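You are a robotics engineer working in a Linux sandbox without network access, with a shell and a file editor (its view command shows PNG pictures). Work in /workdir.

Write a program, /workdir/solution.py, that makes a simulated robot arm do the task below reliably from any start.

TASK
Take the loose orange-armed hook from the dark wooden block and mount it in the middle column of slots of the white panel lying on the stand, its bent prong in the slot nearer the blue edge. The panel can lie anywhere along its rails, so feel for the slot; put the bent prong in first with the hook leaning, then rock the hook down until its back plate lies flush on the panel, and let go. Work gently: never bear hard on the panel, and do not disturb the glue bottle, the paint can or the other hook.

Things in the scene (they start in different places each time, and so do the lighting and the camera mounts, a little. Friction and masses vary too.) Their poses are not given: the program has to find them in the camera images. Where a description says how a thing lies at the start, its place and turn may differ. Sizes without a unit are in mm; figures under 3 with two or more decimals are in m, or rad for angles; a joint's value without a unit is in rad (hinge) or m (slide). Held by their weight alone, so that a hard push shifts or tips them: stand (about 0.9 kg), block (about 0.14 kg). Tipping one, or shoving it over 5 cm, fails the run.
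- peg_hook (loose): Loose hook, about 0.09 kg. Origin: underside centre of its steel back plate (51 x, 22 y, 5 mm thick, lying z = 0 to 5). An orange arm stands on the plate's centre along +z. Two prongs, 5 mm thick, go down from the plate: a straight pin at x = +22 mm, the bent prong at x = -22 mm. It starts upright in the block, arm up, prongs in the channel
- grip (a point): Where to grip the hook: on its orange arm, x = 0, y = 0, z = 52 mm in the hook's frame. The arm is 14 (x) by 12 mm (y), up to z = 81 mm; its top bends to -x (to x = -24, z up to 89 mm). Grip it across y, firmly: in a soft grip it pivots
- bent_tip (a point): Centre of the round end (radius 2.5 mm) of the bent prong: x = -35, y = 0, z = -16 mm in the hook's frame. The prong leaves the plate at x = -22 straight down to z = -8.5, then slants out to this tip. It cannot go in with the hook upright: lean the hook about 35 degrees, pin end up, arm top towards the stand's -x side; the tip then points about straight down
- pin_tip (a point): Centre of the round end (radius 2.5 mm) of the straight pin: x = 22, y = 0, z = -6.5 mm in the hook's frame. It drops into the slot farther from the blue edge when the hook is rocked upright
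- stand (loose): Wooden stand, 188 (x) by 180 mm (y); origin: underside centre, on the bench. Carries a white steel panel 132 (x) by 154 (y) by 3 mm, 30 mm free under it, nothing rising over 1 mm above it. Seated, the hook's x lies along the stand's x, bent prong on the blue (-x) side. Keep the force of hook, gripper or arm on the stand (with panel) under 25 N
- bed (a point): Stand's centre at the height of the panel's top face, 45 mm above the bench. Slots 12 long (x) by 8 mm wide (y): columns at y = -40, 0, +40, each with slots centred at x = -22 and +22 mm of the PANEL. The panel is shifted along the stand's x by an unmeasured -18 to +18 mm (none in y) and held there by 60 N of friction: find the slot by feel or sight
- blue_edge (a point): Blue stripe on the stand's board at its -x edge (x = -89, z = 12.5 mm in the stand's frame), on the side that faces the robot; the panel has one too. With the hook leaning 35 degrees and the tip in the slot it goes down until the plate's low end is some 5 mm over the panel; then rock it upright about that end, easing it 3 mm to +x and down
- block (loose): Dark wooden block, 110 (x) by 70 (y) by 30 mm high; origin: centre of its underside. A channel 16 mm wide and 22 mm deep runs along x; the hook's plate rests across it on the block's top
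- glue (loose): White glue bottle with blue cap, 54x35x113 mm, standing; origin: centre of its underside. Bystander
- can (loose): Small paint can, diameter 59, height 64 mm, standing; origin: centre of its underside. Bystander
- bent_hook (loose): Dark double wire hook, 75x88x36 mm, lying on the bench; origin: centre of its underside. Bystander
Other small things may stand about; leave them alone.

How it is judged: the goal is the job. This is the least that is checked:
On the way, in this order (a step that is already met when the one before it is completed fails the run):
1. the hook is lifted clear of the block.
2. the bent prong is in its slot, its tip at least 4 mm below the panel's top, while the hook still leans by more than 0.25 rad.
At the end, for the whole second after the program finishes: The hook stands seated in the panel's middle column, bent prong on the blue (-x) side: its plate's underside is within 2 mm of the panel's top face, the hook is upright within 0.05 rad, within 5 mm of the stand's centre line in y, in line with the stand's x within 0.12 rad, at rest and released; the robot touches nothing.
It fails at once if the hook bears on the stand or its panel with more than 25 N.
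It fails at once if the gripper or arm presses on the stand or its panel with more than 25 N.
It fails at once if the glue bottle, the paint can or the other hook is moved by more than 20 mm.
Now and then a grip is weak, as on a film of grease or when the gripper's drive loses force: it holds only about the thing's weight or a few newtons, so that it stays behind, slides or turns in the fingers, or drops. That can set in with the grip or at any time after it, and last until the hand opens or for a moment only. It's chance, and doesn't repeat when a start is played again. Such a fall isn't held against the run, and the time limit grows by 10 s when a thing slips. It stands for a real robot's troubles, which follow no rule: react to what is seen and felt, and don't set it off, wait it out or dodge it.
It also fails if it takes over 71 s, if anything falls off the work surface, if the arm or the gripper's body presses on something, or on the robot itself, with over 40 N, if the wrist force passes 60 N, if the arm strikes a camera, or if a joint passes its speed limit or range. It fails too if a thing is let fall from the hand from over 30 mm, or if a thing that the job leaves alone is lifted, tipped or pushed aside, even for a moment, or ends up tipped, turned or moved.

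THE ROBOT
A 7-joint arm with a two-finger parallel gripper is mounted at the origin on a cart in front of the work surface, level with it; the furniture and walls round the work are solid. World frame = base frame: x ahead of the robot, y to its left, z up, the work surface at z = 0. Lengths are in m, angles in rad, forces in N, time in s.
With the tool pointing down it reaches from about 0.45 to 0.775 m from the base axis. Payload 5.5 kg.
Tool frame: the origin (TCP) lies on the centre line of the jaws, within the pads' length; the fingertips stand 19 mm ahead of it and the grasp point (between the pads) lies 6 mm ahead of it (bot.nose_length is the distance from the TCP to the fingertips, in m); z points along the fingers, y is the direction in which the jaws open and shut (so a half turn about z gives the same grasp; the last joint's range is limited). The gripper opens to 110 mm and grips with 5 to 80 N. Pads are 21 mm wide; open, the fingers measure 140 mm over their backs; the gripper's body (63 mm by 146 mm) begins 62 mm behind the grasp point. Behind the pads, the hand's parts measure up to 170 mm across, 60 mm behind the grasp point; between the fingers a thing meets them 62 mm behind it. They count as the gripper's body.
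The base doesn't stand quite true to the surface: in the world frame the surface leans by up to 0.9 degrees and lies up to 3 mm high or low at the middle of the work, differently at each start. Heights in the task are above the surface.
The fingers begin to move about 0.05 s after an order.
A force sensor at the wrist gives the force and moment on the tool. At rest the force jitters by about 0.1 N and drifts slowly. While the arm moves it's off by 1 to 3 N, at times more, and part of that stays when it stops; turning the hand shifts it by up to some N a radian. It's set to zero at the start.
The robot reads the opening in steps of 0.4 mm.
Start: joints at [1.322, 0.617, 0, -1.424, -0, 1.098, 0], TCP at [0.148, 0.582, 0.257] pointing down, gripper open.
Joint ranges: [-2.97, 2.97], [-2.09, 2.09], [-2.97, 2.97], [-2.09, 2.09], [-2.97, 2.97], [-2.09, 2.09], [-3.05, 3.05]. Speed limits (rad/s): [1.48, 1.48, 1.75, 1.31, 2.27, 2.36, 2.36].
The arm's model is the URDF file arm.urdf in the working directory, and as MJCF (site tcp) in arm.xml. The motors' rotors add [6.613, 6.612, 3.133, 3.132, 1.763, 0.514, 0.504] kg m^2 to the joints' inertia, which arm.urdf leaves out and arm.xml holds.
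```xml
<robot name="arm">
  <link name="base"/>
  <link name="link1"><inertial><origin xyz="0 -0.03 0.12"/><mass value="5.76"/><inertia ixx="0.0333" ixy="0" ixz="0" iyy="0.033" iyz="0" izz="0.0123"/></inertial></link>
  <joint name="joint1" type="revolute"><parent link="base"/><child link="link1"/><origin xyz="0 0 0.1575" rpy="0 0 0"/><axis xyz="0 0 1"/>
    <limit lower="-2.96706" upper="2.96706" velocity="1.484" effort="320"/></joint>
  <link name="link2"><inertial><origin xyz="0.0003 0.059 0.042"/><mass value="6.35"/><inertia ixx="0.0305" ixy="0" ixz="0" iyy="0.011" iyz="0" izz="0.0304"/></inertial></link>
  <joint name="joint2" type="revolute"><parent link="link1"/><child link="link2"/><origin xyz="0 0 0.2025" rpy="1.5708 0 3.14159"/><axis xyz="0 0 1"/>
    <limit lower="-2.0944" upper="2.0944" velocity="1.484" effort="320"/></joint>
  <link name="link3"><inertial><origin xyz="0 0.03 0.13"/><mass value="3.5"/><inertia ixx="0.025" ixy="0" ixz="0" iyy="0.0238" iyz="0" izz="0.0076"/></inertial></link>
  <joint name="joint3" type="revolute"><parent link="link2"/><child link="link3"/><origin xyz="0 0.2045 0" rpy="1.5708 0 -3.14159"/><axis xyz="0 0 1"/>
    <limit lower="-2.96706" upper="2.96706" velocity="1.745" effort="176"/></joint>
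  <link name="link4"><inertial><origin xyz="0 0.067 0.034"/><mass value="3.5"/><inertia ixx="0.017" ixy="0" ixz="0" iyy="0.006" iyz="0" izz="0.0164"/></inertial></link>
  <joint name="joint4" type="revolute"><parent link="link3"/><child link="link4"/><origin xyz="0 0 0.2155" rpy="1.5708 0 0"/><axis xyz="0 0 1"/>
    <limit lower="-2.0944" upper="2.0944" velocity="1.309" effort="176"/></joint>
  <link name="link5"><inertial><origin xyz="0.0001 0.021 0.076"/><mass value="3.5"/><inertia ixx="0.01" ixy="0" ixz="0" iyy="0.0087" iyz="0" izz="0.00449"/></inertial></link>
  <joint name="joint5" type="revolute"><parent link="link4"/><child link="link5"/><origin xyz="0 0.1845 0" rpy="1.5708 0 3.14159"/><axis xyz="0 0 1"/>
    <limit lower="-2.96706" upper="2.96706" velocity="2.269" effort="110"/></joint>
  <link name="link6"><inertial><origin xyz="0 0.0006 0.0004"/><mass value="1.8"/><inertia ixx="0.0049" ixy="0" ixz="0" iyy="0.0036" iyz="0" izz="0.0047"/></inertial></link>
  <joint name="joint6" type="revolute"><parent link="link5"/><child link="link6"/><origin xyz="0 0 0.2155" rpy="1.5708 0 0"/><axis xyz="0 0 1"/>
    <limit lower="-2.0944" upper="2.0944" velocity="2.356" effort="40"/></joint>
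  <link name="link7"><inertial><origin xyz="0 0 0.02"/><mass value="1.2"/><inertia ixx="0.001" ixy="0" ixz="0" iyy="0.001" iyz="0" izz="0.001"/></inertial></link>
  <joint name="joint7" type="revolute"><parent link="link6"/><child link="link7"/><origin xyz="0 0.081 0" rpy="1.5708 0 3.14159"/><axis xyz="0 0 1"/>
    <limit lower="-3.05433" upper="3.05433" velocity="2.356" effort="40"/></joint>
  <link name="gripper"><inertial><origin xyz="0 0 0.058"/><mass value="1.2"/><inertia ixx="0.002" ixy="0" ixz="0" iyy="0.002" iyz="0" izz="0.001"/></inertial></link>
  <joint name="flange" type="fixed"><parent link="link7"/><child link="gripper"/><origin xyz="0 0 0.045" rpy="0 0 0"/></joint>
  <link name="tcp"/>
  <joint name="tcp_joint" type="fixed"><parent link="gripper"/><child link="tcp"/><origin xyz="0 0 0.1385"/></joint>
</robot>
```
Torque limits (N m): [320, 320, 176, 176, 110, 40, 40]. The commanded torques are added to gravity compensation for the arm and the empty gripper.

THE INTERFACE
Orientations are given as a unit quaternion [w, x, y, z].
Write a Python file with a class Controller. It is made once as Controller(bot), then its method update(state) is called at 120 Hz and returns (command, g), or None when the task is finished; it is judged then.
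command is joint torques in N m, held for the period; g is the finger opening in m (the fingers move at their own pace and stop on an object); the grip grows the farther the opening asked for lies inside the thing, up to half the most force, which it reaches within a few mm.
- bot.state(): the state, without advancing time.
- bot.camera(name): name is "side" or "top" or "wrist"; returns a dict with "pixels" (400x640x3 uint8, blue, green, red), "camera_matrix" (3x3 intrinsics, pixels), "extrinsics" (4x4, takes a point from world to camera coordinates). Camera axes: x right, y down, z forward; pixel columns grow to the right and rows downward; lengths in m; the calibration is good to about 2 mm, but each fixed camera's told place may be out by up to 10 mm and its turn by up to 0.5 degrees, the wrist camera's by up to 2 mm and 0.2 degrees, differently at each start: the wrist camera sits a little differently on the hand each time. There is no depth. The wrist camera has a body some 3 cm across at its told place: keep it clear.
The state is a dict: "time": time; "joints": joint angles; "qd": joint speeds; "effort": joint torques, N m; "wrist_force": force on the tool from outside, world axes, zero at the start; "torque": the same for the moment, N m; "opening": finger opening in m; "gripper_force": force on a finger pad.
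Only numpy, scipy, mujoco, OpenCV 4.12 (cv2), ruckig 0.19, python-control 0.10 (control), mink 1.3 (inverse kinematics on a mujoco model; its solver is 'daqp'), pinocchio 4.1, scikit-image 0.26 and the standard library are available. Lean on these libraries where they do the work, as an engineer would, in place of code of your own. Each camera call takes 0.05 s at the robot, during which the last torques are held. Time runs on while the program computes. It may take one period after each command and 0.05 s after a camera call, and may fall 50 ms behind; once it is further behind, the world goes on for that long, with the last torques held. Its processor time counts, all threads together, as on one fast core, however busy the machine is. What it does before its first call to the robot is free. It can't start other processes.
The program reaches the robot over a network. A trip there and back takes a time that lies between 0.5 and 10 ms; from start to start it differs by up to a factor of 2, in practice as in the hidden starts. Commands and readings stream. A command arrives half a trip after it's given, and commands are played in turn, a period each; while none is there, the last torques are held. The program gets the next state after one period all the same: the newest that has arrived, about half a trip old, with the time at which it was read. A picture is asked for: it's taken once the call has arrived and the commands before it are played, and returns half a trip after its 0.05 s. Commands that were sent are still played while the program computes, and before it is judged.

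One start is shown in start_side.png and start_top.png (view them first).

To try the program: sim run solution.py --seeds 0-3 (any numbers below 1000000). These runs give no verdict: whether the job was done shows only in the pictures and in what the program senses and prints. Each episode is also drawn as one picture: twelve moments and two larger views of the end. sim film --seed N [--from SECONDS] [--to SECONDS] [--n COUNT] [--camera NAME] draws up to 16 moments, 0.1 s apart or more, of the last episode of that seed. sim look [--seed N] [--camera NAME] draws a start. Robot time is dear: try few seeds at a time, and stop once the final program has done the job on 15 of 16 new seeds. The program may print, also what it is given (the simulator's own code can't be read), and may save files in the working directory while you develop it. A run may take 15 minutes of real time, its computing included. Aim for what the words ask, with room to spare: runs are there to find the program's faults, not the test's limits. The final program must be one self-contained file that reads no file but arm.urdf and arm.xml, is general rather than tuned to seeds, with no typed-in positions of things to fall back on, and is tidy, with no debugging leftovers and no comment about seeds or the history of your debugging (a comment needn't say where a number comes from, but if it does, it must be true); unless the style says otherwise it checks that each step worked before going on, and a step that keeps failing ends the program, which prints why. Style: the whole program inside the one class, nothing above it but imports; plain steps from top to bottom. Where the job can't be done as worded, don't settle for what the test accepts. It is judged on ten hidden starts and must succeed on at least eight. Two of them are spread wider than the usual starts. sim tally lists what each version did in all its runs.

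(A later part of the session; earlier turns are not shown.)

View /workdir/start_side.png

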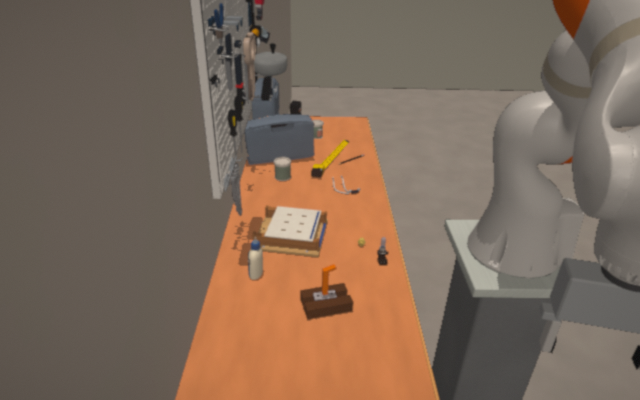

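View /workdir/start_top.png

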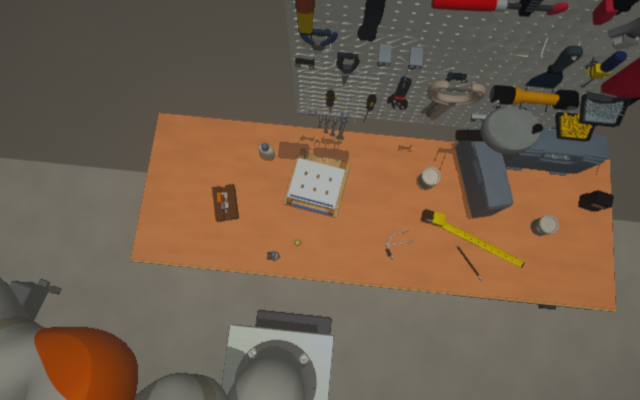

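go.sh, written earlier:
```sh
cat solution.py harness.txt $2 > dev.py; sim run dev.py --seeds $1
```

```bash
cd /workdir && cat -n solution.py | sed -n 1,420p
```

```bash
cd /workdir && cat -n solution.py | sed -n 420,900p; cat go.sh force.txt off4.py ed.py
```

```text
     1	import itertools
     2	
     3	import cv2
     4	import mink
     5	import mujoco
     6	import numpy as np
     7	import ruckig
     8	from scipy.interpolate import CubicSpline
     9	from scipy.optimize import least_squares
    10	from scipy.spatial.transform import Rotation
    11	
    12	
    13	class Controller:
    14	    """Takes the hook from its block and mounts it in the middle column of the panel.
    15	
    16	    The steps are generators that yield once per control period. A step that did not
    17	    work raises RuntimeError with the reason. Poses are 4x4 matrices, lengths metres.
    18	    The panel's frame lies in the centre of its top face, x away from the blue edge.
    19	    """
    20	
    21	    DT = 1 / 120
    22	    JOINT_SPEEDS = np.array([1.48, 1.48, 1.75, 1.31, 2.27, 2.36, 2.36])
    23	    STIFF, SOFT = 22.0, 15.0                  # servo bandwidth in free air and in contact, rad/s
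    24	    OPEN, AJAR, SHUT = 0.11, 0.032, 0.0       # finger openings
    25	    FIRM = 20.0                               # least pad force of a sound grip, N
    26	    PADS = np.array([0, 0, 0.006])            # grasp point in the tool frame
    27	
    28	    GRIP = np.array([0, 0, 0.052])            # points in the hook's frame
    29	    TIP = np.array([-0.035, 0, -0.016])
    30	    HEEL = np.array([-0.0255, 0, 0])          # the plate's end that is low when the hook leans
    31	    LEANS = np.radians([35, 30, 25])          # less than 35 degrees only where the arm cannot do it
    32	
    33	    PANEL_TOP = 0.045
    34	    SLOT_X = -0.022                           # the slot for the bent prong
    35	    SLOTS = np.array([(x, y, -0.0015) for x in (-0.022, 0.022) for y in (-0.04, 0, 0.04)])
    36	
    37	    CARRY_HEIGHT = 0.19                       # of the grasp point: the prongs pass over the glue bottle
    38	    FURNITURE = (((0.79, -2, -1), (2, 2, 2)),             # keep-out boxes: the wall,
    39	                 ((0.74, -2, -1), (2, 0.04, 2)),          # the tools that hang on it,
    40	                 ((0.50, -2, -1), (2, -0.43, 0.5)))       # the toolbox end of the bench
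    41	    CLEAN_FIT, FAIR_FIT = 0.45, 0.95          # mean distance of the arm's outline from the model's, pixels
    42	    ATTEMPTS, RESEATINGS = 6, 2
    43	    LAST_SEARCH = 52.0                        # s; a hook found later could not be mounted in time
    44	
    45	    def __init__(self, bot):
    46	        self.bot = bot
    47	        self.model = mujoco.MjModel.from_xml_path("arm.xml")
    48	        self.model.opt.gravity[:] = 0         # the robot compensates gravity itself
    49	        self.data = mujoco.MjData(self.model)
    50	        self.arm = mink.Configuration(self.model)
    51	        self.reach = mink.FrameTask("tcp", "site", position_cost=1.0, orientation_cost=0.3)
    52	        self.posture = mink.PostureTask(self.model, cost=np.array([0, 0, 3, 0, 1.5, 0, 0]) * 1e-3)
    53	        self.posture.set_target(np.zeros(7))
    54	        self.limits = [mink.ConfigurationLimit(self.model, min_distance_from_limits=0.025)]
    55	
    56	        # The orange arm as two convex parts, post and bent top, and its centre line.
    57	        post = self.rounded_prism([(4.55, 9.5), (-4.55, 9.5), (4.55, 78.9), (-4.55, 78.9)])
    58	        self.arm_parts = [np.maximum(post, (-1, -1, 0.0095)),                # cut flat where it meets the plate
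    59	                          self.rounded_prism([(1.3, 79.1), (-20.4, 85.7), (-21.5, 81), (0, 75)])]
    60	        self.arm_line = np.r_[np.linspace((0, 0, 0.011), (0, 0, 0.076), 10),
    61	                              np.linspace((-0.006, 0, 0.078), (-0.018, 0, 0.082), 3)]
    62	        self.upright_turns = Rotation.from_euler("z", np.arange(0, 360, 10)[:, None], degrees=True).as_matrix()
    63	        self.all_turns = Rotation.random(1500, 0).as_matrix()
    64	
    65	        # The hand as balls (x, y, z, radius) in the tool frame: fingertips, body, camera, wrist.
    66	        self.hand = np.array(
    67	            [(x, y, 0.019, 0.002) for x in (-0.0105, 0.0105) for y in (-0.032, -0.019, -0.007, 0.007, 0.019, 0.032)]
    68	            + [(0, y, z, 0.04) for y in (-0.055, 0, 0.055) for z in (-0.08, -0.12)]
    69	            + [(-0.07, 0, -0.117, 0.022), (0, 0, -0.17, 0.055), (0, 0, -0.265, 0.083)])
    70	
    71	        self.camera_fix = np.eye(4)           # correction of the wrist camera's told pose
    72	        self.panel = None
    73	        self.rest = None                      # the hook's pose in the block
    74	        self.glue = None                      # where the glue bottle stands, if it was seen
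    75	        self.clutter = None                   # (x, y) of the small things that stand about
    76	        self.lean = None                      # how far the hook leans as it enters the slot
    77	        self.held = None                      # the hook's pose in the tool frame while it is gripped
    78	
    79	        self.state = self.q = None
    80	        self.qd, self.qdd, self.integral = np.zeros((3, 7))
    81	        self.force = np.zeros(3)
    82	        self.bandwidth = self.STIFF
    83	        self.coasting = False
    84	        self.opening = self.OPEN
    85	        self.steps = self.job()
    86	
    87	    def update(self, state):
    88	        self.state = state
    89	        self.force += 0.3 * (state["wrist_force"] - self.force)
    90	        if self.q is None:
    91	            self.q = state["joints"].copy()
    92	        try:
    93	            next(self.steps)
    94	        except StopIteration:
    95	            return None
    96	        except RuntimeError as reason:
    97	            self.say(f"giving up: {reason}")
    98	            return None
    99	        return self.torques(), self.opening
   100	
   101	    def say(self, text):
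   102	        print(f"{self.state['time']:5.1f} s  {text}")
   103	
   104	    # ---------------------------------------------------------------------- the job
   105	
   106	    def job(self):
   107	        top = yield from self.picture("top")
   108	        self.panel = rough = self.spot_panel(top)
   109	        self.glue = self.spot_glue(top)
   110	        self.panel = yield from self.measure_panel(rough)
   111	        hook = self.rest = yield from self.find_hook(self.spot_hook(top), self.upright_turns)
   112	        self.clutter = self.spot_clutter(top, rough)
   113	
   114	        reseatings = 0
   115	        for _ in range(self.ATTEMPTS):
   116	            step = yield from self.choose_step(hook)
   117	            try:
   118	                hook = yield from step
   119	            except RuntimeError as trouble:
   120	                self.say(trouble)
   121	                hook = yield from self.free_hand()
   122	            hook = yield from self.find_hook(None if hook is None else self.apply(hook, self.GRIP),
   123	                                             self.all_turns, expected=hook)
   124	            if self.is_seated(hook):
   125	                x, y, z = 1000 * self.in_panel(hook, np.zeros(3))
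   126	                self.say(f"the hook is seated at x {x:.1f}, y {y:.1f}, z {z:.1f} mm from the panel's centre")
   127	                yield from self.settle()
   128	                return
   129	            reseatings += self.is_in_slot(hook)
   130	            if reseatings > self.RESEATINGS:
   131	                raise RuntimeError("the bent prong is in its slot, but the plate will not lie flush")
   132	        raise RuntimeError(f"the hook is not seated after {self.ATTEMPTS} attempts")
   133	
   134	    def choose_step(self, hook):
   135	        """Mount the hook if one grasp will do; else first bring it into a pose from which one will."""
   136	        grasp, self.lean = yield from self.plan_mounting(hook)
   137	        if grasp is not None:
   138	            return self.mount(hook, grasp)
   139	        if hook[2, 2] < 0.9 or np.linalg.norm((hook - self.rest)[:3, 3]) > 0.02:
   140	            return self.stand_up(hook)
   141	        if (yield from self.plan_mounting(hook @ self.pose(yaw=np.pi)))[0] is None:
   142	            raise RuntimeError("no grasp lets the arm reach both the hook and the slot")
   143	        return self.turn_round(hook)
   144	
   145	    def turn_round(self, hook):
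   146	        """Reverse the hook in the block, so that the pitched hand can take it from the side away from the wall."""
   147	        self.say("turning the hook round in the block for a better grasp")
   148	        grasp, rest = yield from self.plan_standing_up(hook, (np.pi,))
   149	        yield from self.grip(hook, grasp)
   150	        yield from self.lift()
   151	        self.rest = rest
   152	        return (yield from self.put_back())
   153	
   154	    def mount(self, hook, grasp):
   155	        """Returns the pose in which the hook was let go."""
   156	        if self.lean < self.LEANS[0]:
   157	            self.say(f"the arm's reach allows a lean of only {np.degrees(self.lean):.0f} degrees")
   158	        yield from self.grip(hook, grasp)
   159	        seat = self.panel
   160	        if not self.is_in_slot(hook):
   161	            yield from self.lift()
   162	            yield from self.carry()
   163	            seat = yield from self.enter_slot()
   164	        yield from self.rock_down(seat)
   165	        return (yield from self.let_go())
   166	
   167	    def grip(self, hook, grasp):
   168	        tool = hook @ grasp
   169	        self.opening = self.AJAR
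   170	        yield from self.swing(self.approach(tool, 0.075))
   171	        for height, speed in ((0.03, 0.15), (0, 0.03)):
   172	            if not (yield from self.move(self.approach(tool, height), speed=speed, stop_force=6)):
   173	                raise RuntimeError("the hand met something on its way to the hook")
   174	        self.opening = self.SHUT
   175	        yield from self.wait(0.3)
   176	        if not 0.009 < self.state["opening"] < 0.018:
   177	            raise RuntimeError("the fingers did not close on the hook's arm")
   178	        self.held = np.linalg.inv(grasp)
   179	
   180	    def lift(self):
   181	        if not (yield from self.move(self.above(self.tool(), 0.026), speed=0.08, stop_force=10, mind_grip=True)):
   182	            raise RuntimeError("the hook is caught on something")
   183	        yield from self.check_grip(0.005, 0.1)
   184	        yield from self.move(self.raised(self.tool()), mind_grip=True)
   185	
   186	    def carry(self):
   187	        """Bring the hook over the slot and lean it."""
   188	        yield from self.swing(self.raised(self.panel @ np.linalg.inv(self.held)), mind_grip=True)
   189	        yield from self.check_grip(0.012, 0.15)
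   190	        if not (yield from self.move_hook(self.TIP, self.panel @ self.pose((self.SLOT_X, 0, 0.03), lean=self.lean),
   191	                                          speed=0.25, stop_force=10, mind_grip=True)):
   192	            raise RuntimeError("the hook met something above the panel")
   193	        yield from self.check_grip(0.012, 0.15)
   194	
   195	    def check_grip(self, most_slide, most_turn):
   196	        """Look at the hook in the fingers: a small slip is allowed for, a larger one needs a new grip."""
   197	        before = self.held
   198	        yield from self.measure_held()
   199	        slide = np.linalg.norm(self.apply(self.held - before, self.GRIP))
   200	        turn = Rotation.from_matrix(self.held[:3, :3] @ before[:3, :3].T).magnitude()
   201	        if slide > most_slide or turn > most_turn:
   202	            raise RuntimeError(f"the hook slipped in the fingers by {1000 * slide:.0f} mm and {turn:.2f} rad")
   203	
   204	    def enter_slot(self):
   205	        """Feel for the slot with the tip, first where it was seen. Returns the panel's pose as felt."""
   206	        for dx, dy in ((0, 0), (0, 2), (0, -2), (4, 0), (-4, 0), (0, 0), (3, 3), (-3, -3), (3, -3), (-3, 3)):
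   207	            seat = self.panel @ self.pose((dx / 1000, dy / 1000, 0))
   208	            over, within = (seat @ self.pose((self.SLOT_X - 0.0005, 0, z), lean=self.lean) for z in (0.007, -0.0025))
   209	            yield from self.move_hook(self.TIP, over, speed=0.04, stop_force=8, mind_grip=True)
   210	            self.bandwidth = self.SOFT
   211	            entered = ((yield from self.move_hook(self.TIP, within, speed=0.012, stop_force=4)) and
   212	                       (yield from self.move_hook(self.HEEL, self.leaning(seat, self.lean), speed=0.02, stop_force=6)))
   213	            if entered:
   214	                yield from self.measure_held()
   215	                if not self.is_in_slot(self.tool() @ self.held):
   216	                    raise RuntimeError("the hook gave way instead of entering the slot")
   217	                return seat
   218	            self.say("the tip met the panel")
   219	            yield from self.move_hook(self.TIP, over, speed=0.04, stop_force=14)
   220	            yield from self.check_grip(0.012, 0.15)
   221	        raise RuntimeError("the slot was not found")
   222	
   223	    def rock_down(self, seat):
   224	        """Rock the hook upright about its heel and set the plate down on the panel."""
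   225	        self.bandwidth = self.SOFT
   226	        for dx, yaw in ((0, 0), (0, 0.04), (0, -0.04), (-0.002, 0), (0.002, 0)):
   227	            aim = seat @ self.pose((self.SLOT_X + dx, 0, 0), yaw) @ self.pose((-self.SLOT_X, 0, 0))
   228	            if dx or yaw:
   229	                yield from self.move_hook(self.HEEL, self.leaning(aim, self.lean), speed=0.06, stop_force=14)
   230	            if (yield from self.move_hook(self.HEEL, aim @ self.pose(self.HEEL + (0, 0, 0.002)),
   231	                                          speed=0.06, stop_force=8)):
   232	                yield from self.move_hook(self.HEEL, aim @ self.pose(self.HEEL - (0, 0, 0.003)),
   233	                                          speed=0.008, stop_force=4)
   234	                return
   235	            if self.in_panel(self.tool(self.state["joints"]) @ self.held, -self.HEEL)[2] < 0.004:
   236	                return
   237	            self.say("the pin met the panel")
   238	        raise RuntimeError("the pin does not enter its slot")
   239	
   240	    def let_go(self):
   241	        hook = self.tool(self.state["joints"]) @ self.held
   242	        self.opening, self.held = 2 * self.AJAR, None
   243	        yield from self.wait(0.35)
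   244	        self.bandwidth = self.STIFF
   245	        yield from self.move(self.raised(self.tool()), stop_force=15)
   246	        return hook
   247	
   248	    def leaning(self, panel, lean):
   249	        """The heel's pose with the bent prong all the way in, in the middle of its slot."""
   250	        return panel @ self.pose(self.HEEL + (-0.0074 * lean, 0, 0.0045), lean=lean)
   251	
   252	    def in_panel(self, pose, point):
   253	        return self.apply(np.linalg.inv(self.panel) @ pose, point)
   254	
   255	    def is_in_slot(self, hook):
   256	        x, y, z = self.in_panel(hook, self.TIP)
   257	        return -0.024 < x - self.SLOT_X < 0.006 and abs(y) < 0.008 and -0.025 < z < -0.005
   258	
   259	    def is_seated(self, hook):
   260	        offset = np.linalg.inv(self.panel) @ hook
   261	        roll, pitch, yaw = Rotation.from_matrix(offset[:3, :3]).as_rotvec()
   262	        return (abs(offset[:3, 3]) < (0.006, 0.004, 0.002)).all() and np.hypot(roll, pitch) < 0.045 and abs(yaw) < 0.1
   263	
   264	    # --------------------------------------------------------------------- recovery
   265	
   266	    def free_hand(self):
   267	        """After a failed step, get the hand empty and clear. Returns the hook's pose if it is known."""
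   268	        if self.held is not None:
   269	            try:
   270	                yield from self.measure_held()
   271	                if self.is_in_slot(self.tool() @ self.held):
   272	                    return (yield from self.let_go())
   273	                return (yield from self.put_back())
   274	            except RuntimeError as trouble:
   275	                if self.held is not None:
   276	                    raise
   277	                self.say(trouble)
   278	        self.opening, self.bandwidth = self.AJAR, self.STIFF
   279	        yield from self.wait(0.3)
   280	        yield from self.move(self.raised(self.tool()), stop_force=15)
   281	        return None
   282	
   283	    def put_back(self):
   284	        """Stand the gripped hook in the block and let go of it."""
   285	        self.bandwidth = self.STIFF
   286	        hook = self.tool() @ self.held
   287	        offset = (hook - self.rest)[:3, 3]
   288	        if np.linalg.norm(offset[:2]) > 0.03 or hook[:3, 0] @ self.rest[:3, 0] < 0.5:
   289	            yield from self.move(self.raised(self.tool()), speed=0.15, stop_force=12)
   290	            yield from self.swing(self.raised(self.set_down_pose() @ np.linalg.inv(self.held)))
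   291	            yield from self.measure_held()
   292	            offset = (self.tool() @ self.held - self.rest)[:3, 3]
   293	        if offset[2] > 0.035:
   294	            yield from self.move(self.above(self.set_down_pose(), 0.025), self.held, speed=0.2, stop_force=8)
   295	            yield from self.measure_held()
   296	        self.bandwidth = self.SOFT
   297	        for height, speed in ((min(offset[2], 0.005), 0.04), (-0.002, 0.012)):
   298	            if not (yield from self.move(self.above(self.set_down_pose(), height), self.held, speed=speed, stop_force=5)):
   299	                break
   300	        return (yield from self.let_go())
   301	
   302	    def set_down_pose(self):
   303	        hook = self.plan_setting_down(self.rest, np.linalg.inv(self.held), least_gap=-0.005)
   304	        if hook is None:
   305	            raise RuntimeError("the hook cannot be put back the way it is held")
   306	        return hook
   307	
   308	    def stand_up(self, hook):
   309	        """Take a fallen hook, with the hand aslant, and stand it in the block."""
   310	        grasp, self.rest = yield from self.plan_standing_up(hook, (0, np.pi))
   311	        yield from self.grip(hook, grasp)
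   312	        yield from self.move(self.above(self.tool(), 0.02), speed=0.08, stop_force=10)
   313	        yield from self.measure_held()
   314	        return (yield from self.put_back())
   315	
   316	    # --------------------------------------------------------------------- planning
   317	
   318	    def grasp_pose(self, pitch, spin=0.0, height=GRIP[2], short=0.0):
   319	        """The tool's pose in the hook's frame. Spin 0 grips across y; short holds the pads back."""
   320	        return self.pose((0, 0, height), spin, pitch) @ self.pose(self.PADS + (0, 0, short), lean=np.pi)
   321	
   322	    def plan_mounting(self, hook):
   323	        """A grasp and a lean with which the arm can do the whole job, or (None, None).
   324	
   325	        The nearer the stand, the more the hand is pitched away from the robot, to spare the elbow.
   326	        """
   327	        for lean in self.LEANS if hook[2, 2] > 0.7 else ():
   328	            best_margin, best = 0, None
   329	            for pitch in sorted(np.arange(-0.7, 0.25, 0.04), key=lambda pitch: abs(pitch + 0.1)):
   330	                grasp = self.grasp_pose(pitch)
   331	                pick, seated = hook @ grasp, self.panel @ grasp
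   332	                leaning = self.leaning(self.panel, lean) @ self.pose(-self.HEEL) @ grasp
   333	                passed = (self.approach(pick, 0.075), pick, self.raised(pick), self.raised(seated), seated)
   334	                if min(map(self.clearance, passed)) < 0:
   335	                    continue
   336	                yield from self.settle(0.02)
   337	                mounting = self.joints_for(self.raised(seated), seated, leaning, self.above(leaning, 0.045))
   338	                if mounting and self.joints_for(*passed[:3]):
   339	                    margin = min(min(q[3] + 2.06, 0.3 * q[5] + 0.05) for q in mounting)   # elbow folded, wrist straight
   340	                    if margin > best_margin:
   341	                        best_margin, best = margin, grasp
   342	                    if margin > 0.1:
   343	                        break
   344	            if best is not None:
   345	                return best, lean
   346	        return None, None
   347	
   348	    def plan_standing_up(self, hook, turns):
   349	        """The least slanted grasp that suits both the hook's place and the block, and the pose to stand it in."""
   350	        options = []
   351	        for spin, pitch, height, short, turn in itertools.product(
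   352	                np.arange(4) * np.pi / 2, np.arange(-1.3, 1.35, 0.13), (0.045, 0.035, 0.055, 0.026),
   353	                (0, 0.005, 0.009, 0.011, 0.013), turns):
   354	            back = (-np.sin(pitch) * np.cos(spin), -np.sin(pitch) * np.sin(spin), np.cos(pitch))
   355	            slant = np.arccos(np.clip(hook[2, :3] @ back, -1, 1))
   356	            under_bend = abs(np.sin(spin)) > 0.5 and abs(pitch) < 0.75      # a finger would meet the arm's bent top
   357	            if slant < 1.0 and not under_bend:
   358	                cost = slant ** 2 + 0.6 * pitch ** 2 + 25 * short + 10 * abs(height - 0.045) + 0.1 * turn
   359	                options.append((cost, pitch, spin, turn, height, short))
   360	        tried = set()
   361	        for _, pitch, spin, turn, height, short in sorted(options):
   362	            if (pitch, spin, turn) in tried:
   363	                continue
   364	            grasp, rest = self.grasp_pose(pitch, spin, height, short), self.rest @ self.pose(yaw=turn)
   365	            pick = hook @ grasp
   366	            if self.clearance(pick) < 0 or self.meets_clutter(pick):
   367	                continue
   368	            tried.add((pitch, spin, turn))
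   369	            yield from self.settle()
   370	            picking = self.joints_for(self.approach(pick, 0.075), pick, self.raised(pick))
   371	            standing = self.plan_setting_down(rest, grasp) if picking else None
   372	            if standing is not None and self.free_path(picking[-1], self.joints_for(self.raised(standing @ grasp))[0]):
   373	                return grasp, rest
   374	        raise RuntimeError("the hook lies where the hand cannot take it")
   375	
   376	    def plan_setting_down(self, rest, grasp, least_gap=0.0):
   377	        """The hook's pose on the block, or None. It leans if the arm needs that: let go, it rights itself."""
   378	        for lean in (0, -0.15, 0.15, -0.3, 0.3, -0.45, 0.45):
   379	            end = np.sign(lean) * self.HEEL
   380	            hook = rest @ self.pose(end, lean=lean) @ self.pose(-end)
   381	            if self.clearance(hook @ grasp) > least_gap and self.joints_for(self.raised(hook @ grasp), hook @ grasp):
   382	                return hook
   383	        return None
   384	
   385	    def clearance(self, tool):
   386	        """The hand's least distance from the furniture, bench, stand, block and glue bottle."""
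   387	        boxes = [(np.eye(4), low, high) for low, high in self.FURNITURE] + [
   388	            (self.panel, (-1, -1, -1), (1, 1, -self.PANEL_TOP)),             # bench
   389	            (self.panel, (-0.112, -0.09, -1), (0.112, 0.09, -0.032)),        # stand's board, wherever the panel lies
   390	            (self.panel, (-0.112, 0.063, -1), (0.112, 0.087, 0)),            # rails
   391	            (self.panel, (-0.112, -0.087, -1), (0.112, -0.063, 0)),
   392	            (self.panel, (-0.066, -0.077, -1), (0.066, 0.077, 0))]           # panel
   393	        if self.rest is not None:
   394	            boxes.append((self.rest, (-0.06, -0.037, -1), (0.06, 0.037, 0)))
   395	        if self.glue is not None:
   396	            boxes.append((self.pose(self.glue), (-0.03, -0.03, -1), (0.03, 0.03, 0)))
   397	        frames, lows, highs = map(np.array, zip(*boxes))
   398	        centres = (self.apply(tool, self.hand[:, :3])[None] - frames[:, None, :3, 3]) @ frames[:, :3, :3]
   399	        distances = np.linalg.norm(centres - np.clip(centres, lows[:, None], highs[:, None]), axis=2)
   400	        return (distances - self.hand[:, 3]).min()
   401	
   402	    def meets_clutter(self, tool):
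   403	        """Whether the hand touches one of the small things, all taken to be as tall as the paint can."""
   404	        centres = self.apply(tool, self.hand[:, :3])
   405	        sideways = np.linalg.norm(centres[:, None, :2] - self.clutter, axis=2).min(axis=1, initial=1)
   406	        return (np.hypot(sideways, np.maximum(centres[:, 2] - 0.065, 0)) < self.hand[:, 3] + 0.005).any()
   407	
   408	    def free_path(self, start, goal):
   409	        """Joint waypoints between two poses, bowed back and up as far as needed to stay clear and high, or None."""
   410	        ends = self.tool(start), self.tool(goal)
   411	        least_gap = min(0.003, *map(self.clearance, ends)) - 0.003
   412	        least_height = min(end[2, 3] for end in ends) - 0.012
   413	        middle = (start + goal) / 2
   414	        sag = max(0, (ends[0][2, 3] + ends[1][2, 3]) / 2 - self.tool(middle)[2, 3])
   415	        for back, up in ((0, 0), (0, sag), (0.02, sag), (0.04, sag + 0.01), (0.07, sag + 0.02), (0.11, sag + 0.04)):
   416	            via = self.solve(self.pose((-back, 0, up)) @ self.tool(middle), middle) if back or up else middle
   417	            if via is None:
   418	                continue
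   419	            path = CubicSpline((0, 0.5, 1), (start, via, goal))(np.linspace(0.1, 0.9, 9))
   420	            if (abs(path) < self.model.jnt_range[:, 1] - 0.02).all() and all(
```

```text
   420	            if (abs(path) < self.model.jnt_range[:, 1] - 0.02).all() and all(
   421	                    tool[2, 3] > least_height and self.clearance(tool) > least_gap for tool in map(self.tool, path)):
   422	                return [start, via, goal]
   423	        return None
   424	
   425	    def view_pose(self, target, spin, lean=0.0, distance=0.11, aside=(0, 0)):
   426	        """The hand over a target, turned by spin, leaning as near to the wish as is clear and in reach."""
   427	        x, y, z = target
   428	        for change in (0, -0.1, 0.1, -0.2, 0.2, -0.3, 0.3, -0.45, 0.45):
   429	            tool = (self.pose((x, y, max(z, 0.055)), np.arctan2(y, x), lean + change)
   430	                    @ self.pose((0, 0, distance), spin, np.pi) @ self.pose((*aside, 0)))
   431	            if self.clearance(tool) > 0.005 and self.joints_for(tool):
   432	                return tool
   433	        raise RuntimeError(f"the camera cannot be brought over {target.round(3)}")
   434	
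   435	    def above(self, pose, height):
   436	        return self.pose((0, 0, height)) @ pose
   437	
   438	    def approach(self, tool, distance):
   439	        """The tool backed off upwards, but square to the jaws, so that a tilted hook passes between them."""
   440	        jaws = tool[:3, 1]
   441	        up = (0, 0, 1) - jaws[2] * jaws
   442	        return self.pose(distance * up / np.linalg.norm(up)) @ tool
   443	
   444	    def raised(self, tool):
   445	        return self.above(tool, self.CARRY_HEIGHT - self.apply(tool, self.PADS)[2])
   446	
   447	    # -------------------------------------------------------------------- measuring
   448	
   449	    def measure_panel(self, guess):
   450	        """Fit the panel's pose, and the wrist camera's mounting error, to the slots seen from three sides."""
   451	        self.opening = self.OPEN
   452	        views = []
   453	        for spin, lean in ((0.7, 0), (0, 0.3), (-0.7, 0), (-0.3, 0.15), (0.3, 0)):
   454	            yield from self.swing(self.view_pose(guess[:3, 3], spin, lean))
   455	            view = yield from self.picture()
   456	            seen = self.find_slots(view, guess)
   457	            if seen is not None:
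   458	                views.append((view, seen))
   459	            if len(views) == 3:
   460	                break
   461	        if len(views) < 2:
   462	            raise RuntimeError("the panel's slots cannot be made out")
   463	
   464	        def errors(x):
   465	            self.camera_fix = self.shift(x[6:])
   466	            slots = self.apply(guess @ self.shift(x[:6]), self.SLOTS)
   467	            misses = [(self.project(view, slots) - seen).ravel() / 0.2 for view, seen in views]
   468	            return np.concatenate(misses + [x[3:5] / 0.01, x[6:9] / 0.0015, x[9:] / 0.003])
   469	
   470	        x = least_squares(errors, np.zeros(12), x_scale=0.01, loss="soft_l1").x
   471	        if np.mean(abs(errors(x))) > 3:
   472	            raise RuntimeError("the views of the panel disagree")
   473	        return guess @ self.shift(x[:6])
   474	
   475	    def find_hook(self, spot, turns, expected=None):
   476	        """The pose of the hook, not in the hand: from two views of the spot, or else after a search."""
   477	        self.opening = self.OPEN
   478	        lookouts = [self.tool()[:3, 3], self.panel[:3, 3]] + ([] if self.rest is None else [self.rest[:3, 3]])
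   479	        while True:
   480	            hook = None if spot is None else (yield from self.measure_hook(spot, turns, expected))
   481	            if hook is not None:
   482	                return hook
   483	            if not lookouts or self.state["time"] > self.LAST_SEARCH:
   484	                raise RuntimeError("the hook cannot be made out")
   485	            self.say("searching for the hook")
   486	            lookout = lookouts.pop(0)
   487	            spot = yield from self.look_down(lookout)
   488	            if spot is not None and np.linalg.norm((spot - lookout)[:2]) > 0.1:
   489	                spot = yield from self.look_down(spot)
   490	
   491	    def look_down(self, place):
   492	        """Rough place of the most vivid orange patch seen from high over a place, or None."""
   493	        yield from self.swing(self.view_pose(np.r_[place[:2], 0], 0, distance=0.24))
   494	        hsv, grid = self.plan_view((yield from self.picture()), 0.04, 0.002)
   495	        vivid = cv2.GaussianBlur(np.float32(self.vividness(hsv)), (0, 0), 2)
   496	        _, score, _, cell = cv2.minMaxLoc(np.maximum(vivid - 130, 0) * (vivid - cv2.blur(vivid, (17, 17))))
   497	        return grid @ [*cell, 1] if score > 300 else None
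   498	
   499	    def measure_hook(self, spot, turns, expected):
   500	        """The hook's pose, or None. If the fit is poor, look again through another part of the lens."""
   501	        fallen = expected is None and self.rest is not None       # its arm may lie along the line between two views
   502	        stations = [(-0.7, 0), (0.7, 0), (0, 0.35)][:3 if fallen else 2]
   503	        fits = [(self.FAIR_FIT, None)]
   504	        for aside, order in (((0, 0), stations), ((0.04, 0.055), stations[::-1])):
   505	            views = []
   506	            for spin, lean in order:
   507	                yield from self.swing(self.view_pose(spot, spin, lean, aside=aside))
   508	                view = yield from self.picture()
   509	                outline = self.arm_outline(view, spot)
   510	                if outline is not None:
   511	                    views.append((view, outline))
   512	            if len(views) < 2:
   513	                continue
   514	            for start in ([] if expected is None else [expected]) + self.hook_guesses(views, turns):
   515	                miss, hook = self.fit_hook(views, start)
   516	                if miss < self.CLEAN_FIT:
   517	                    return hook
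   518	                surprise = 0 if expected is None or start is expected else 0.35
   519	                fits.append((miss + surprise, hook))
   520	                yield from self.settle()
   521	        return min(fits, key=lambda fit: fit[0])[1]
   522	
   523	    def measure_held(self):
   524	        """Update self.held if the hook has slid or turned between the pads. Raises if it is gone."""
   525	        view = yield from self.picture()
   526	        if self.state["opening"] < 0.005:
   527	            self.held = None
   528	            raise RuntimeError("the hook is out of the fingers")
   529	        outline = self.arm_outline(view, self.apply(view["tool"], self.PADS))
   530	        if outline is None:
   531	            self.say("the hook is felt in the fingers but cannot be made out")
   532	            return
   533	
   534	        # A slip is a slide across and along the arm, and a turn about the point between the pads.
   535	        pivot = self.apply(self.held, np.array([0, 0, self.apply(np.linalg.inv(self.held), self.PADS)[2]]))
   536	        along = self.held[:3, 2]
   537	        across = np.cross((0, 1, 0), along)
   538	
   539	        def slipped(x):
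   540	            return self.pose(pivot + x[0] * across + x[1] * along, lean=x[2]) @ self.pose(-pivot) @ self.held
   541	
   542	        def errors(x):
   543	            return self.outline_errors(view, outline, view["tool"] @ self.pose((0, x[3], 0)) @ slipped(x))
   544	
   545	        fits = []
   546	        for turn, widths in ((0, [0.5]), (0, [10, 0.5]), (0.45, [10, 0.5]), (-0.45, [10, 0.5])):
   547	            fits.append(self.robust_fit(errors, np.array([0, 0, turn, 0.0]), np.array([0.0015, 0.015, 0.2, 0.001]), widths))
   548	            if fits[-1][0] < 0.3:
   549	                break
   550	        miss, x = min(fits, key=lambda fit: fit[0])
   551	        if miss > self.CLEAN_FIT:
   552	            self.say("the hook is felt in the fingers but is seen poorly")
   553	            return
   554	
   555	        # One picture tells little about depth, so a small move counts only across the line of sight.
   556	        old, new = (self.apply(view["tool"] @ held, self.arm_line[0]) for held in (self.held, slipped(x)))
   557	        if abs(self.project(view, new) - self.project(view, old)).max() > 3 or np.linalg.norm(new - old) > 0.006:
   558	            self.held = slipped(x)
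   559	
   560	    # ----------------------------------------------------------------------- vision
   561	
   562	    def picture(self, name="wrist"):
   563	        yield from self.wait(0.12)
   564	        yield from self.settle()
   565	        return dict(self.bot.camera(name), name=name, tool=self.tool(self.state["joints"]))
   566	
   567	    def projection(self, view):
   568	        fix = self.camera_fix if view["name"] == "wrist" else np.eye(4)
   569	        return view["camera_matrix"] @ (fix @ view["extrinsics"])[:3]
   570	
   571	    def project(self, view, points):
   572	        image = self.apply(self.projection(view), points)
   573	        return image[..., :2] / image[..., 2:]
   574	
   575	    def plan_view(self, view, height, cell):
   576	        """The picture redrawn in HSV on a level grid over the bench, and the matrix from cell to world."""
   577	        grid = np.array([[cell, 0, 0.32], [0, cell, -0.55], [0, 0, height], [0, 0, 1]])
   578	        image = cv2.warpPerspective(view["pixels"], self.projection(view) @ grid, (round(0.46 / cell), round(1.1 / cell)),
   579	                                    flags=cv2.WARP_INVERSE_MAP | cv2.INTER_LINEAR)
   580	        return cv2.cvtColor(image, cv2.COLOR_BGR2HSV), grid[:3]
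   581	
   582	    @staticmethod
   583	    def vividness(hsv):
   584	        """Saturation of the orange and brown pixels. The hook's arm is the most vivid thing on the bench."""
   585	        coloured = cv2.multiply(hsv[..., 1], hsv[..., 2], scale=1 / 255) > 24
   586	        return (hsv[..., 1] & cv2.inRange(hsv, (3, 0, 0), (21, 255, 255))) * coloured
   587	
   588	    def spot_panel(self, view):
   589	        """Rough pose of the white rectangle that has wood round it and a blue stripe along one side."""
   590	        cell = 0.004
   591	        hsv, grid = self.plan_view(view, self.PANEL_TOP, cell)
   592	        white, blue, wood = (np.float32(cv2.inRange(hsv, low, high) > 0) for low, high in (
   593	            ((0, 0, 50), (180, 55, 255)), ((95, 90, 40), (130, 255, 255)), ((0, 70, 20), (35, 255, 255))))
   594	        v, u = np.mgrid[-32:33, -32:33] * cell
   595	        best_score, best = 1.4, None
   596	        for yaw in np.arange(-1.2, 1.21, 0.08):
   597	            x, y = u * np.cos(yaw) + v * np.sin(yaw), v * np.cos(yaw) - u * np.sin(yaw)
   598	            outside = np.maximum(abs(x) - 0.066, abs(y) - 0.077)
   599	            stripe = (abs(x + 0.058) < 0.005) & (abs(y) < 0.06)
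   600	            face, rim = (outside < 0) & ~stripe, (outside > 0.002) & (outside < 0.016) & (x > -0.06)
   601	            scores = sum(cv2.filter2D(colour, -1, np.float32(area / area.sum()))
   602	                         for colour, area in ((white, face), (wood, rim), (0.4 * blue, stripe)))
   603	            _, score, _, place = cv2.minMaxLoc(scores)
   604	            if score > best_score:
   605	                best_score, best = score, self.pose(grid @ [*place, 1], yaw)
   606	        if best is None:
   607	            raise RuntimeError("the top camera does not see the panel")
   608	        return best
   609	
   610	    def spot_hook(self, view):
   611	        """Rough place of the hook's grip: below the most vivid orange patch that has dark wood round it."""
   612	        hsv, grid = self.plan_view(view, 0.11, 0.002)
   613	        orange = cv2.GaussianBlur(np.maximum(np.float32(self.vividness(hsv)) - 165, 0), (0, 0), 3)
   614	        dark = cv2.blur(np.float32(hsv[..., 2] < 0.65 * np.median(hsv[..., 2])), (45, 45))
   615	        _, score, _, place = cv2.minMaxLoc(orange * (dark + 0.05))
   616	        return grid @ [*place, 1] - (0, 0, 0.03) if score > 1 else None
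   617	
   618	    def spot_glue(self, view):
   619	        """The top of the glue bottle: the small blue patch away from the stand."""
   620	        hsv, grid = self.plan_view(view, 0.113, 0.002)
   621	        blue = np.float32(cv2.inRange(hsv, (98, 60, 30), (118, 255, 255)) > 0)
   622	        blue = cv2.blur(blue, (9, 9)) - 3 * cv2.blur(blue, (35, 35))
   623	        centre = np.linalg.solve(grid, np.r_[self.panel[:2, 3], 0.113])
   624	        cv2.circle(blue, (round(centre[0]), round(centre[1])), 70, 0, -1)
   625	        _, score, _, place = cv2.minMaxLoc(blue)
   626	        return grid @ [*place, 1] if score > 0.2 else None
   627	
   628	    def spot_clutter(self, view, rough):
   629	        """Places off the stand and the block that are not wood-coloured. The panel shows the camera's error."""
   630	        hsv, grid = self.plan_view(view, 0.015, 0.004)
   631	        hue, saturation, _ = np.median(hsv, axis=(0, 1))
   632	        rows, columns = np.nonzero((hsv[..., 0] > hue + 5) | (hsv[..., 1] < 0.5 * saturation))
   633	        places = np.c_[columns, rows, np.ones(len(rows))] @ grid.T + (self.panel - rough)[:3, 3]
   634	        for frame, half in ((self.panel, (0.115, 0.095)), (self.rest, (0.06, 0.04))):
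   635	            places = places[(abs(self.apply(np.linalg.inv(frame), places)[:, :2]) > half).any(axis=1)]
   636	        return places[:, :2]
   637	
   638	    def find_block(self, view, hook):
   639	        """The middle of the block's top, x along the channel: where its six straight edges show best near the hook."""
   640	        x, y, _ = self.in_panel(hook, np.zeros(3))
   641	        near = self.panel @ self.pose((x, y, -0.015))
   642	        along = (np.linalg.inv(near) @ hook)[:2, 0]
   643	        shade = np.log(np.float32(view["pixels"][..., 2]) + 10)
   644	        grid = np.array([[0.001, 0, -0.125], [0, 0.001, -0.055], [0, 0, 0], [0, 0, 1]])
   645	        sides, ends = np.zeros((2, 71, 111), np.float32)
   646	        sides[[0, 27, 43, 70]], ends[:, [0, 110]] = 1, 1
   647	        best_score, best = -1, None
   648	        for yaw in np.arctan2(along[1], along[0]) + np.arange(-0.45, 0.46, 0.02):
   649	            frame = near @ self.pose(yaw=yaw)
   650	            image = cv2.warpPerspective(shade, self.projection(view) @ frame @ grid, (251, 111),
   651	                                        flags=cv2.WARP_INVERSE_MAP | cv2.INTER_LINEAR)
   652	            scores = sum(cv2.matchTemplate(np.sqrt(np.minimum(abs(cv2.Sobel(image, -1, *axis)), 1.5)), edges, cv2.TM_CCORR)
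   653	                         for axis, edges in (((0, 1), sides), ((1, 0), ends)))
   654	            _, score, _, (column, row) = cv2.minMaxLoc(scores)
   655	            if score > best_score:
   656	                best_score, best = score, frame @ self.pose((grid @ (column + 55, row + 35, 1))[:3])
   657	        return best
   658	
   659	    def find_slots(self, view, panel):
   660	        """The pixels at which wood shows through the six slots, in the order of SLOTS, or None.
< truncated lines 242-263 >
...pixels"], cv2.COLOR_BGR2HSV)), 3)
   683	        window = cv2.circle(np.zeros_like(vivid), (round(u / depth), round(v / depth)), round(0.04 * pixels_per_metre), 1, -1)
   684	        _, peak, _, core = cv2.minMaxLoc(cv2.blur(vivid, (9, 9)), window)
   685	        step = cv2.morphologyEx(vivid, cv2.MORPH_GRADIENT, np.ones((5, 5)))
   686	
   687	        # Glare washes out the colours, so take the level at which the patch has the sharpest border all round.
   688	        best_contrast, points = 15, None
   689	        for level in range(int(min(peak, vivid[core[::-1]])) - 8, 40, -6):
   690	            mask = cv2.morphologyEx(np.uint8(vivid > level), cv2.MORPH_OPEN, np.ones((3, 3)))
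   691	            if not mask[core[::-1]]:
   692	                continue
   693	            area = cv2.floodFill(mask, None, core, 2)[0] / pixels_per_metre ** 2
   694	            if area > 0.003:
   695	                break
   696	            border = cv2.findContours(np.uint8(mask == 2), cv2.RETR_EXTERNAL, cv2.CHAIN_APPROX_NONE)[0][0][:, 0]
   697	            contrast = np.percentile(step[border[:, 1], border[:, 0]], 6)
   698	            if area > 0.0002 and contrast > 1.2 * best_contrast:
   699	                best_contrast, points = contrast, border.astype(float)
   700	        if points is None:
   701	            return None
   702	
   703	        along = np.roll(points, -3, axis=0) - np.roll(points, 3, axis=0)
   704	        normals = along[:, ::-1] * (-1, 1) / (np.linalg.norm(along, axis=1, keepdims=True) + 1e-9)
   705	        offsets = np.linspace(-1.5, 2.5, 9)
   706	        probes = np.float32(points[:, None] + normals[:, None] * offsets[:, None])
   707	        colours = cv2.remap(np.float32(view["pixels"]), probes, None, cv2.INTER_LINEAR)
   708	        change = (np.diff(colours, axis=1) ** 2).sum(axis=2) + 1e-9
   709	        points += normals * (change @ (offsets[1:] - 0.25) / change.sum(axis=1))[:, None]
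   710	        points = points[points[:, 1] < body_row][::2]
   711	        return points if len(points) > 20 else None
   712	
   713	    def outline_errors(self, view, outline, hook):
   714	        """How far, in pixels, each point lies outside the arm's silhouette for this pose of the hook."""
   715	        distances = []
   716	        for part in self.arm_parts:
   717	            corners = self.project(view, self.apply(hook, part))
   718	            hull = corners[cv2.convexHull(np.float32(corners), returnPoints=False)[:, 0]]
   719	            edges = np.roll(hull, -1, axis=0) - hull
   720	            normals = edges[:, ::-1] * (1, -1) / (np.linalg.norm(edges, axis=1, keepdims=True) + 1e-9)
   721	            distances.append((outline @ normals.T - (hull * normals).sum(axis=1)).max(axis=1))
   722	        return np.min(distances, axis=0)
   723	
   724	    def hook_guesses(self, views, turns):
   725	        """Poses to start fits from: the turns under which the arm's centre line best fills the outlines."""
   726	        middle = cv2.triangulatePoints(*(self.projection(view) for view, _ in views[:2]),
   727	                                       *(outline.mean(axis=0)[:, None] for _, outline in views[:2]))[:, 0]
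   728	        middle = middle[:3] / middle[3]
   729	        centre = self.arm_line.mean(axis=0)
   730	        lines = (self.arm_line - centre) @ turns.transpose(0, 2, 1) + middle
   731	        misfit = 0
   732	        for view, outline in views:
   733	            radius = 0.007 * view["camera_matrix"][0, 0] / self.apply(self.projection(view), middle)[2]
   734	            drawn = self.project(view, lines)
   735	            drawn += (outline.min(axis=0) + outline.max(axis=0) - drawn.min(axis=1) - drawn.max(axis=1))[:, None] / 2
   736	            gaps = np.linalg.norm(drawn[:, :, None] - outline[::len(outline) // 20], axis=3)
   737	            misfit = misfit + ((gaps.min(axis=1) - radius) ** 2).mean(axis=1) + ((gaps.min(axis=2) - radius) ** 2).mean(axis=1)
   738	        best = turns[np.argsort(misfit)[:6]]
   739	        return [np.r_[np.c_[turn, middle - turn @ centre], [[0, 0, 0, 1]]] for turn in best]
   740	
   741	    def fit_hook(self, views, start):
   742	        miss, x = self.robust_fit(
   743	            lambda x: np.concatenate([self.outline_errors(view, outline, start @ self.shift(x)) for view, outline in views]),
   744	            np.zeros(6), np.array([0.1, 0.1, 0.1, 2, 2, 2]), [10, 0.5])
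   745	        return miss, start @ self.shift(x)
   746	
   747	    @staticmethod
   748	    def robust_fit(errors, x, spread, widths):
   749	        """The mean error that is left, and the best parameters, which are expected within their spread of zero.
   750	
   751	        Errors beyond each of the widths in turn count little.
   752	        """
   753	        for width in widths:
   754	            x = least_squares(lambda x: np.r_[width * np.arctan(errors(x) / width), x / spread], x,
   755	                              x_scale=spread, max_nfev=15, ftol=1e-3).x
   756	        return np.minimum(abs(errors(x)), 3).mean(), x
   757	
   758	    # ----------------------------------------------------------------------- motion
   759	
   760	    def move_hook(self, point, goal, **limits):
   761	        return (yield from self.move(goal, self.held @ self.pose(point), **limits))
   762	
   763	    def move(self, goal, frame=np.eye(4), speed=0.35, stop_force=None, mind_grip=False):
   764	        """Take a frame fixed to the tool straight to a pose. False if the force stopped the move."""
   765	        yield from self.settle()
   766	        start = self.tool() @ frame
   767	        travel = goal[:3, 3] - start[:3, 3]
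   768	        turn = Rotation.from_matrix(goal[:3, :3] @ start[:3, :3].T).as_rotvec()
   769	        length = max(np.linalg.norm(travel), 0.15 * np.linalg.norm(turn), 1e-3)
   770	        joints = [self.q]
   771	        for u in np.linspace(0, 1, 4 + int(length / 0.03))[1:]:
   772	            waypoint = self.shift(np.r_[0, 0, 0, u * turn]) @ start
   773	            waypoint[:3, 3] = start[:3, 3] + u * travel
   774	            joints.append(self.solve(waypoint @ np.linalg.inv(frame), joints[-1]))
   775	            if joints[-1] is None:
   776	                raise RuntimeError(f"the arm cannot reach {waypoint[:3, 3].round(3)}")
   777	        return (yield from self.follow(joints, length, speed, stop_force, mind_grip))
   778	
   779	    def swing(self, tool, mind_grip=False):
   780	        """Move through free air to a tool pose, in joint space."""
   781	        yield from self.settle()
   782	        goal = self.joints_for(tool)
   783	        joints = goal and self.free_path(self.q, goal[0])
   784	        if not joints:
   785	            raise RuntimeError(f"the arm has no free way to {tool[:3, 3].round(3)}")
   786	        length = max(np.linalg.norm((tool - self.tool())[:3, 3]), 1e-3)
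   787	        if not (yield from self.follow(joints, length, 0.5, 20, mind_grip)):
   788	            raise RuntimeError("the hand ran into something")
   789	
   790	    def follow(self, joints, length, speed, stop_force, mind_grip):
   791	        """Run along joint waypoints. With mind_grip, a fading pad force brakes the arm and raises."""
   792	        path = CubicSpline(np.linspace(0, 1, len(joints)), joints)
   793	        share = (abs(path(np.linspace(0, 1, 50), 1)) / self.JOINT_SPEEDS).max() + 1e-9
   794	        timer, order, now = ruckig.Ruckig(1, self.DT), ruckig.InputParameter(1), ruckig.OutputParameter(1)
   795	        order.current_position, order.target_position = [0], [1]
   796	        order.max_velocity = [min(speed / length, 0.65 / share)]
   797	        order.max_acceleration = [min(min(0.9, 5 * speed) / length, 2 / share)]
   798	        order.max_jerk = [8 * order.max_acceleration[0]]
   799	        yield from self.wait(0.05)
   800	        force_at_rest, weak, running = self.force.copy(), False, True
   801	        while running:
   802	            if mind_grip and not weak and self.state["gripper_force"] < self.FIRM:
   803	                weak, order.control_interface = True, ruckig.ControlInterface.Velocity
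   804	            running = timer.update(order, now) == ruckig.Result.Working
   805	            now.pass_to_input(order)
   806	            (u,), (rate,), (gain,) = now.new_position, now.new_velocity, now.new_acceleration
   807	            self.q, self.qd = path(u), path(u, 1) * rate
   808	            self.qdd = path(u, 2) * rate ** 2 + path(u, 1) * gain
   809	            yield
   810	            if stop_force and np.linalg.norm(self.force - force_at_rest) > stop_force:
   811	                self.q = self.state["joints"].copy()
   812	                self.qd, self.qdd = np.zeros((2, 7))
   813	                yield from self.wait(0.2)
   814	                return False
   815	        if weak:
   816	            raise RuntimeError("the grip went weak")
   817	        return True
   818	
   819	    def wait(self, seconds):
   820	        for _ in range(round(seconds / self.DT)):
   821	            yield
   822	
   823	    def settle(self, seconds=0.06):
   824	        """Come to rest and send a torque that can safely be held during a picture or a computation."""
   825	        yield from self.wait(seconds)
   826	        self.coasting = True
   827	        yield
   828	        self.coasting = False
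   829	
   830	    def torques(self):
   831	        """Computed-torque servo. The integral is frozen in contact, so that the arm stays springy."""
   832	        w = self.bandwidth
   833	        error = self.q - self.DT * self.qd - self.state["joints"]
   834	        if w == self.STIFF:
   835	            self.integral += 4 * w * w * error * self.DT
   836	        spring = 0 if self.coasting and w == self.STIFF else w * w * error
   837	        damper = 0 if self.coasting else 1.6 * w * (self.qd - self.state["qd"])
   838	        self.data.qpos[:], self.data.qvel[:] = self.state["joints"], self.qd
   839	        self.data.qacc[:] = self.qdd + spring + damper + self.integral
   840	        mujoco.mj_inverse(self.model, self.data)
   841	        return self.data.qfrc_inverse.copy()
   842	
   843	    def tool(self, q=None):
   844	        """The tool's pose at the given joint angles, by default the commanded ones."""
   845	        self.arm.update(self.q if q is None else q)
   846	        return self.arm.get_transform_frame_to_world("tcp", "site").as_matrix()
   847	
   848	    def solve(self, tool, q):
   849	        """Joint angles near q for a tool pose, or None."""
   850	        self.arm.update(q)
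   851	        self.reach.set_target(mink.SE3.from_matrix(tool))
   852	        for _ in range(20):
   853	            step = mink.solve_ik(self.arm, [self.reach, self.posture], 1.0, "daqp", damping=1e-6, limits=self.limits)
   854	            size = abs(step).max()
   855	            self.arm.integrate_inplace(step / max(1, size / 0.4), 1.0)
   856	            if size < 1e-4:
   857	                break
   858	        return self.arm.q if np.linalg.norm(self.reach.compute_error(self.arm)) < 0.001 else None
   859	
   860	    def joints_for(self, *tools):
   861	        """Joint angles for tool poses passed in turn, starting with the elbow up, or None."""
   862	        x, y, _ = self.apply(tools[0], np.array([0, 0, -0.265]))
   863	        for last_joint in (0, 2, -2):
   864	            joints = [np.array([np.arctan2(y, x), 0.7, 0, -1.4, 0, 1.0, last_joint])]
   865	            for tool in tools:
   866	                joints.append(self.solve(tool, joints[-1]))
   867	                if joints[-1] is None:
   868	                    break
   869	            else:
   870	                return joints[1:]
   871	        return None
   872	
   873	    # --------------------------------------------------------------------- geometry
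   874	
   875	    @staticmethod
   876	    def pose(place=(0, 0, 0), yaw=0.0, lean=0.0):
   877	        """A frame at a place, turned about z and then leant so that its z axis tips towards its -x."""
   878	        matrix = np.eye(4)
   879	        matrix[:3, :3] = Rotation.from_euler("ZY", [yaw, -lean]).as_matrix()
   880	        matrix[:3, 3] = place
   881	        return matrix
   882	
   883	    @staticmethod
   884	    def shift(numbers):
   885	        """The frame given by three lengths and a rotation vector."""
   886	        matrix = np.eye(4)
   887	        matrix[:3, :3] = cv2.Rodrigues(np.array(numbers[3:], float))[0]
   888	        matrix[:3, 3] = numbers[:3]
   889	        return matrix
   890	
   891	    @staticmethod
   892	    def apply(matrix, points):
   893	        return points @ matrix[:3, :3].T + matrix[:3, 3]
   894	
   895	    @staticmethod
   896	    def rounded_prism(profile, half_width=5.8, radius=2.3):
   897	        """Points whose hull is a bar with rounded edges, from the (x, z) corners of its core in mm."""
   898	        ball = np.array([v for v in itertools.product((-1, 0, 1), repeat=3) if any(v)])
   899	        ball = radius * ball / np.linalg.norm(ball, axis=1, keepdims=True)
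   900	        corners = np.array([(x, side * (half_width - radius), z) for x, z in profile for side in (-1, 1)])
cat solution.py harness.txt $2 > dev.py; sim run dev.py --seeds $1
    forced=False
    def plan_mounting(s,hook):
        if not s.forced: s.forced=True; return None,None
        return (yield from Base.plan_mounting(s,hook))
import pickle,numpy as np,cv2,solution,glob,time
np.set_printoptions(precision=1,suppress=True,linewidth=170)
def run(g):
    try:
        while 1: next(g)
    except StopIteration as e: return e.value
o=[]
for f in sorted(glob.glob('d/????.pkl')):
    S=pickle.load(open(f,'rb'))['shots']
    if len(S)<6 or 'f909' in f or '53fd' in f: continue
    c=solution.Controller(None); g=c.panel=c.spot_panel(S[0]); it=iter(S[1:4])
    def pic():
        return next(it); yield
    c.picture=pic; c.swing=lambda *a:iter(()); c.view_pose=lambda *a:None; c.panel=run(c.measure_panel(g))
    V=[(v,c.arm_outline(v,c.spot_hook(S[0]))) for v in S[4:6]]; H=c.fit_hook(V,c.hook_guesses(V,c.upright_turns)[0])[1]
    t=time.time(); B=[c.find_block(v,H) for v in S[4:6]]; n=lambda T:np.r_[T[:3,3]*1e3,np.degrees(np.arctan2(T[1,0],T[0,0]))]
    print(f,n(np.linalg.inv(B[1])@H),n(np.linalg.inv(B[1])@B[0]),round(time.time()-t,2))
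    im=cv2.resize(S[5]['pixels'],None,fx=1.5,fy=1.5)
    for w in(.035,.008): cv2.polylines(im,[(c.project(S[5],c.apply(B[1],np.array([(-.055,-w,0),(.055,-w,0),(.055,w,0),(-.055,w,0)])))*1.5).round().astype('i4')],1,(0,255,0))
    o.append(im[150:430,320:640])
while len(o)%6:o.append(o[0]*0)
cv2.imwrite('m.png',np.vstack([np.hstack(o[k:k+6]) for k in range(0,len(o),6)]))
s=open('solution.py').read()
def rep(a,b):
    global s
    assert s.count(a)==1,(s.count(a),a); s=s.replace(a,b)
def sec(a,b,new):
    global s
    i=s.index(a); j=s.index(b,i); s=s[:i]+new+s[j:]
def save(): open('solution.py','w').write(s)
```

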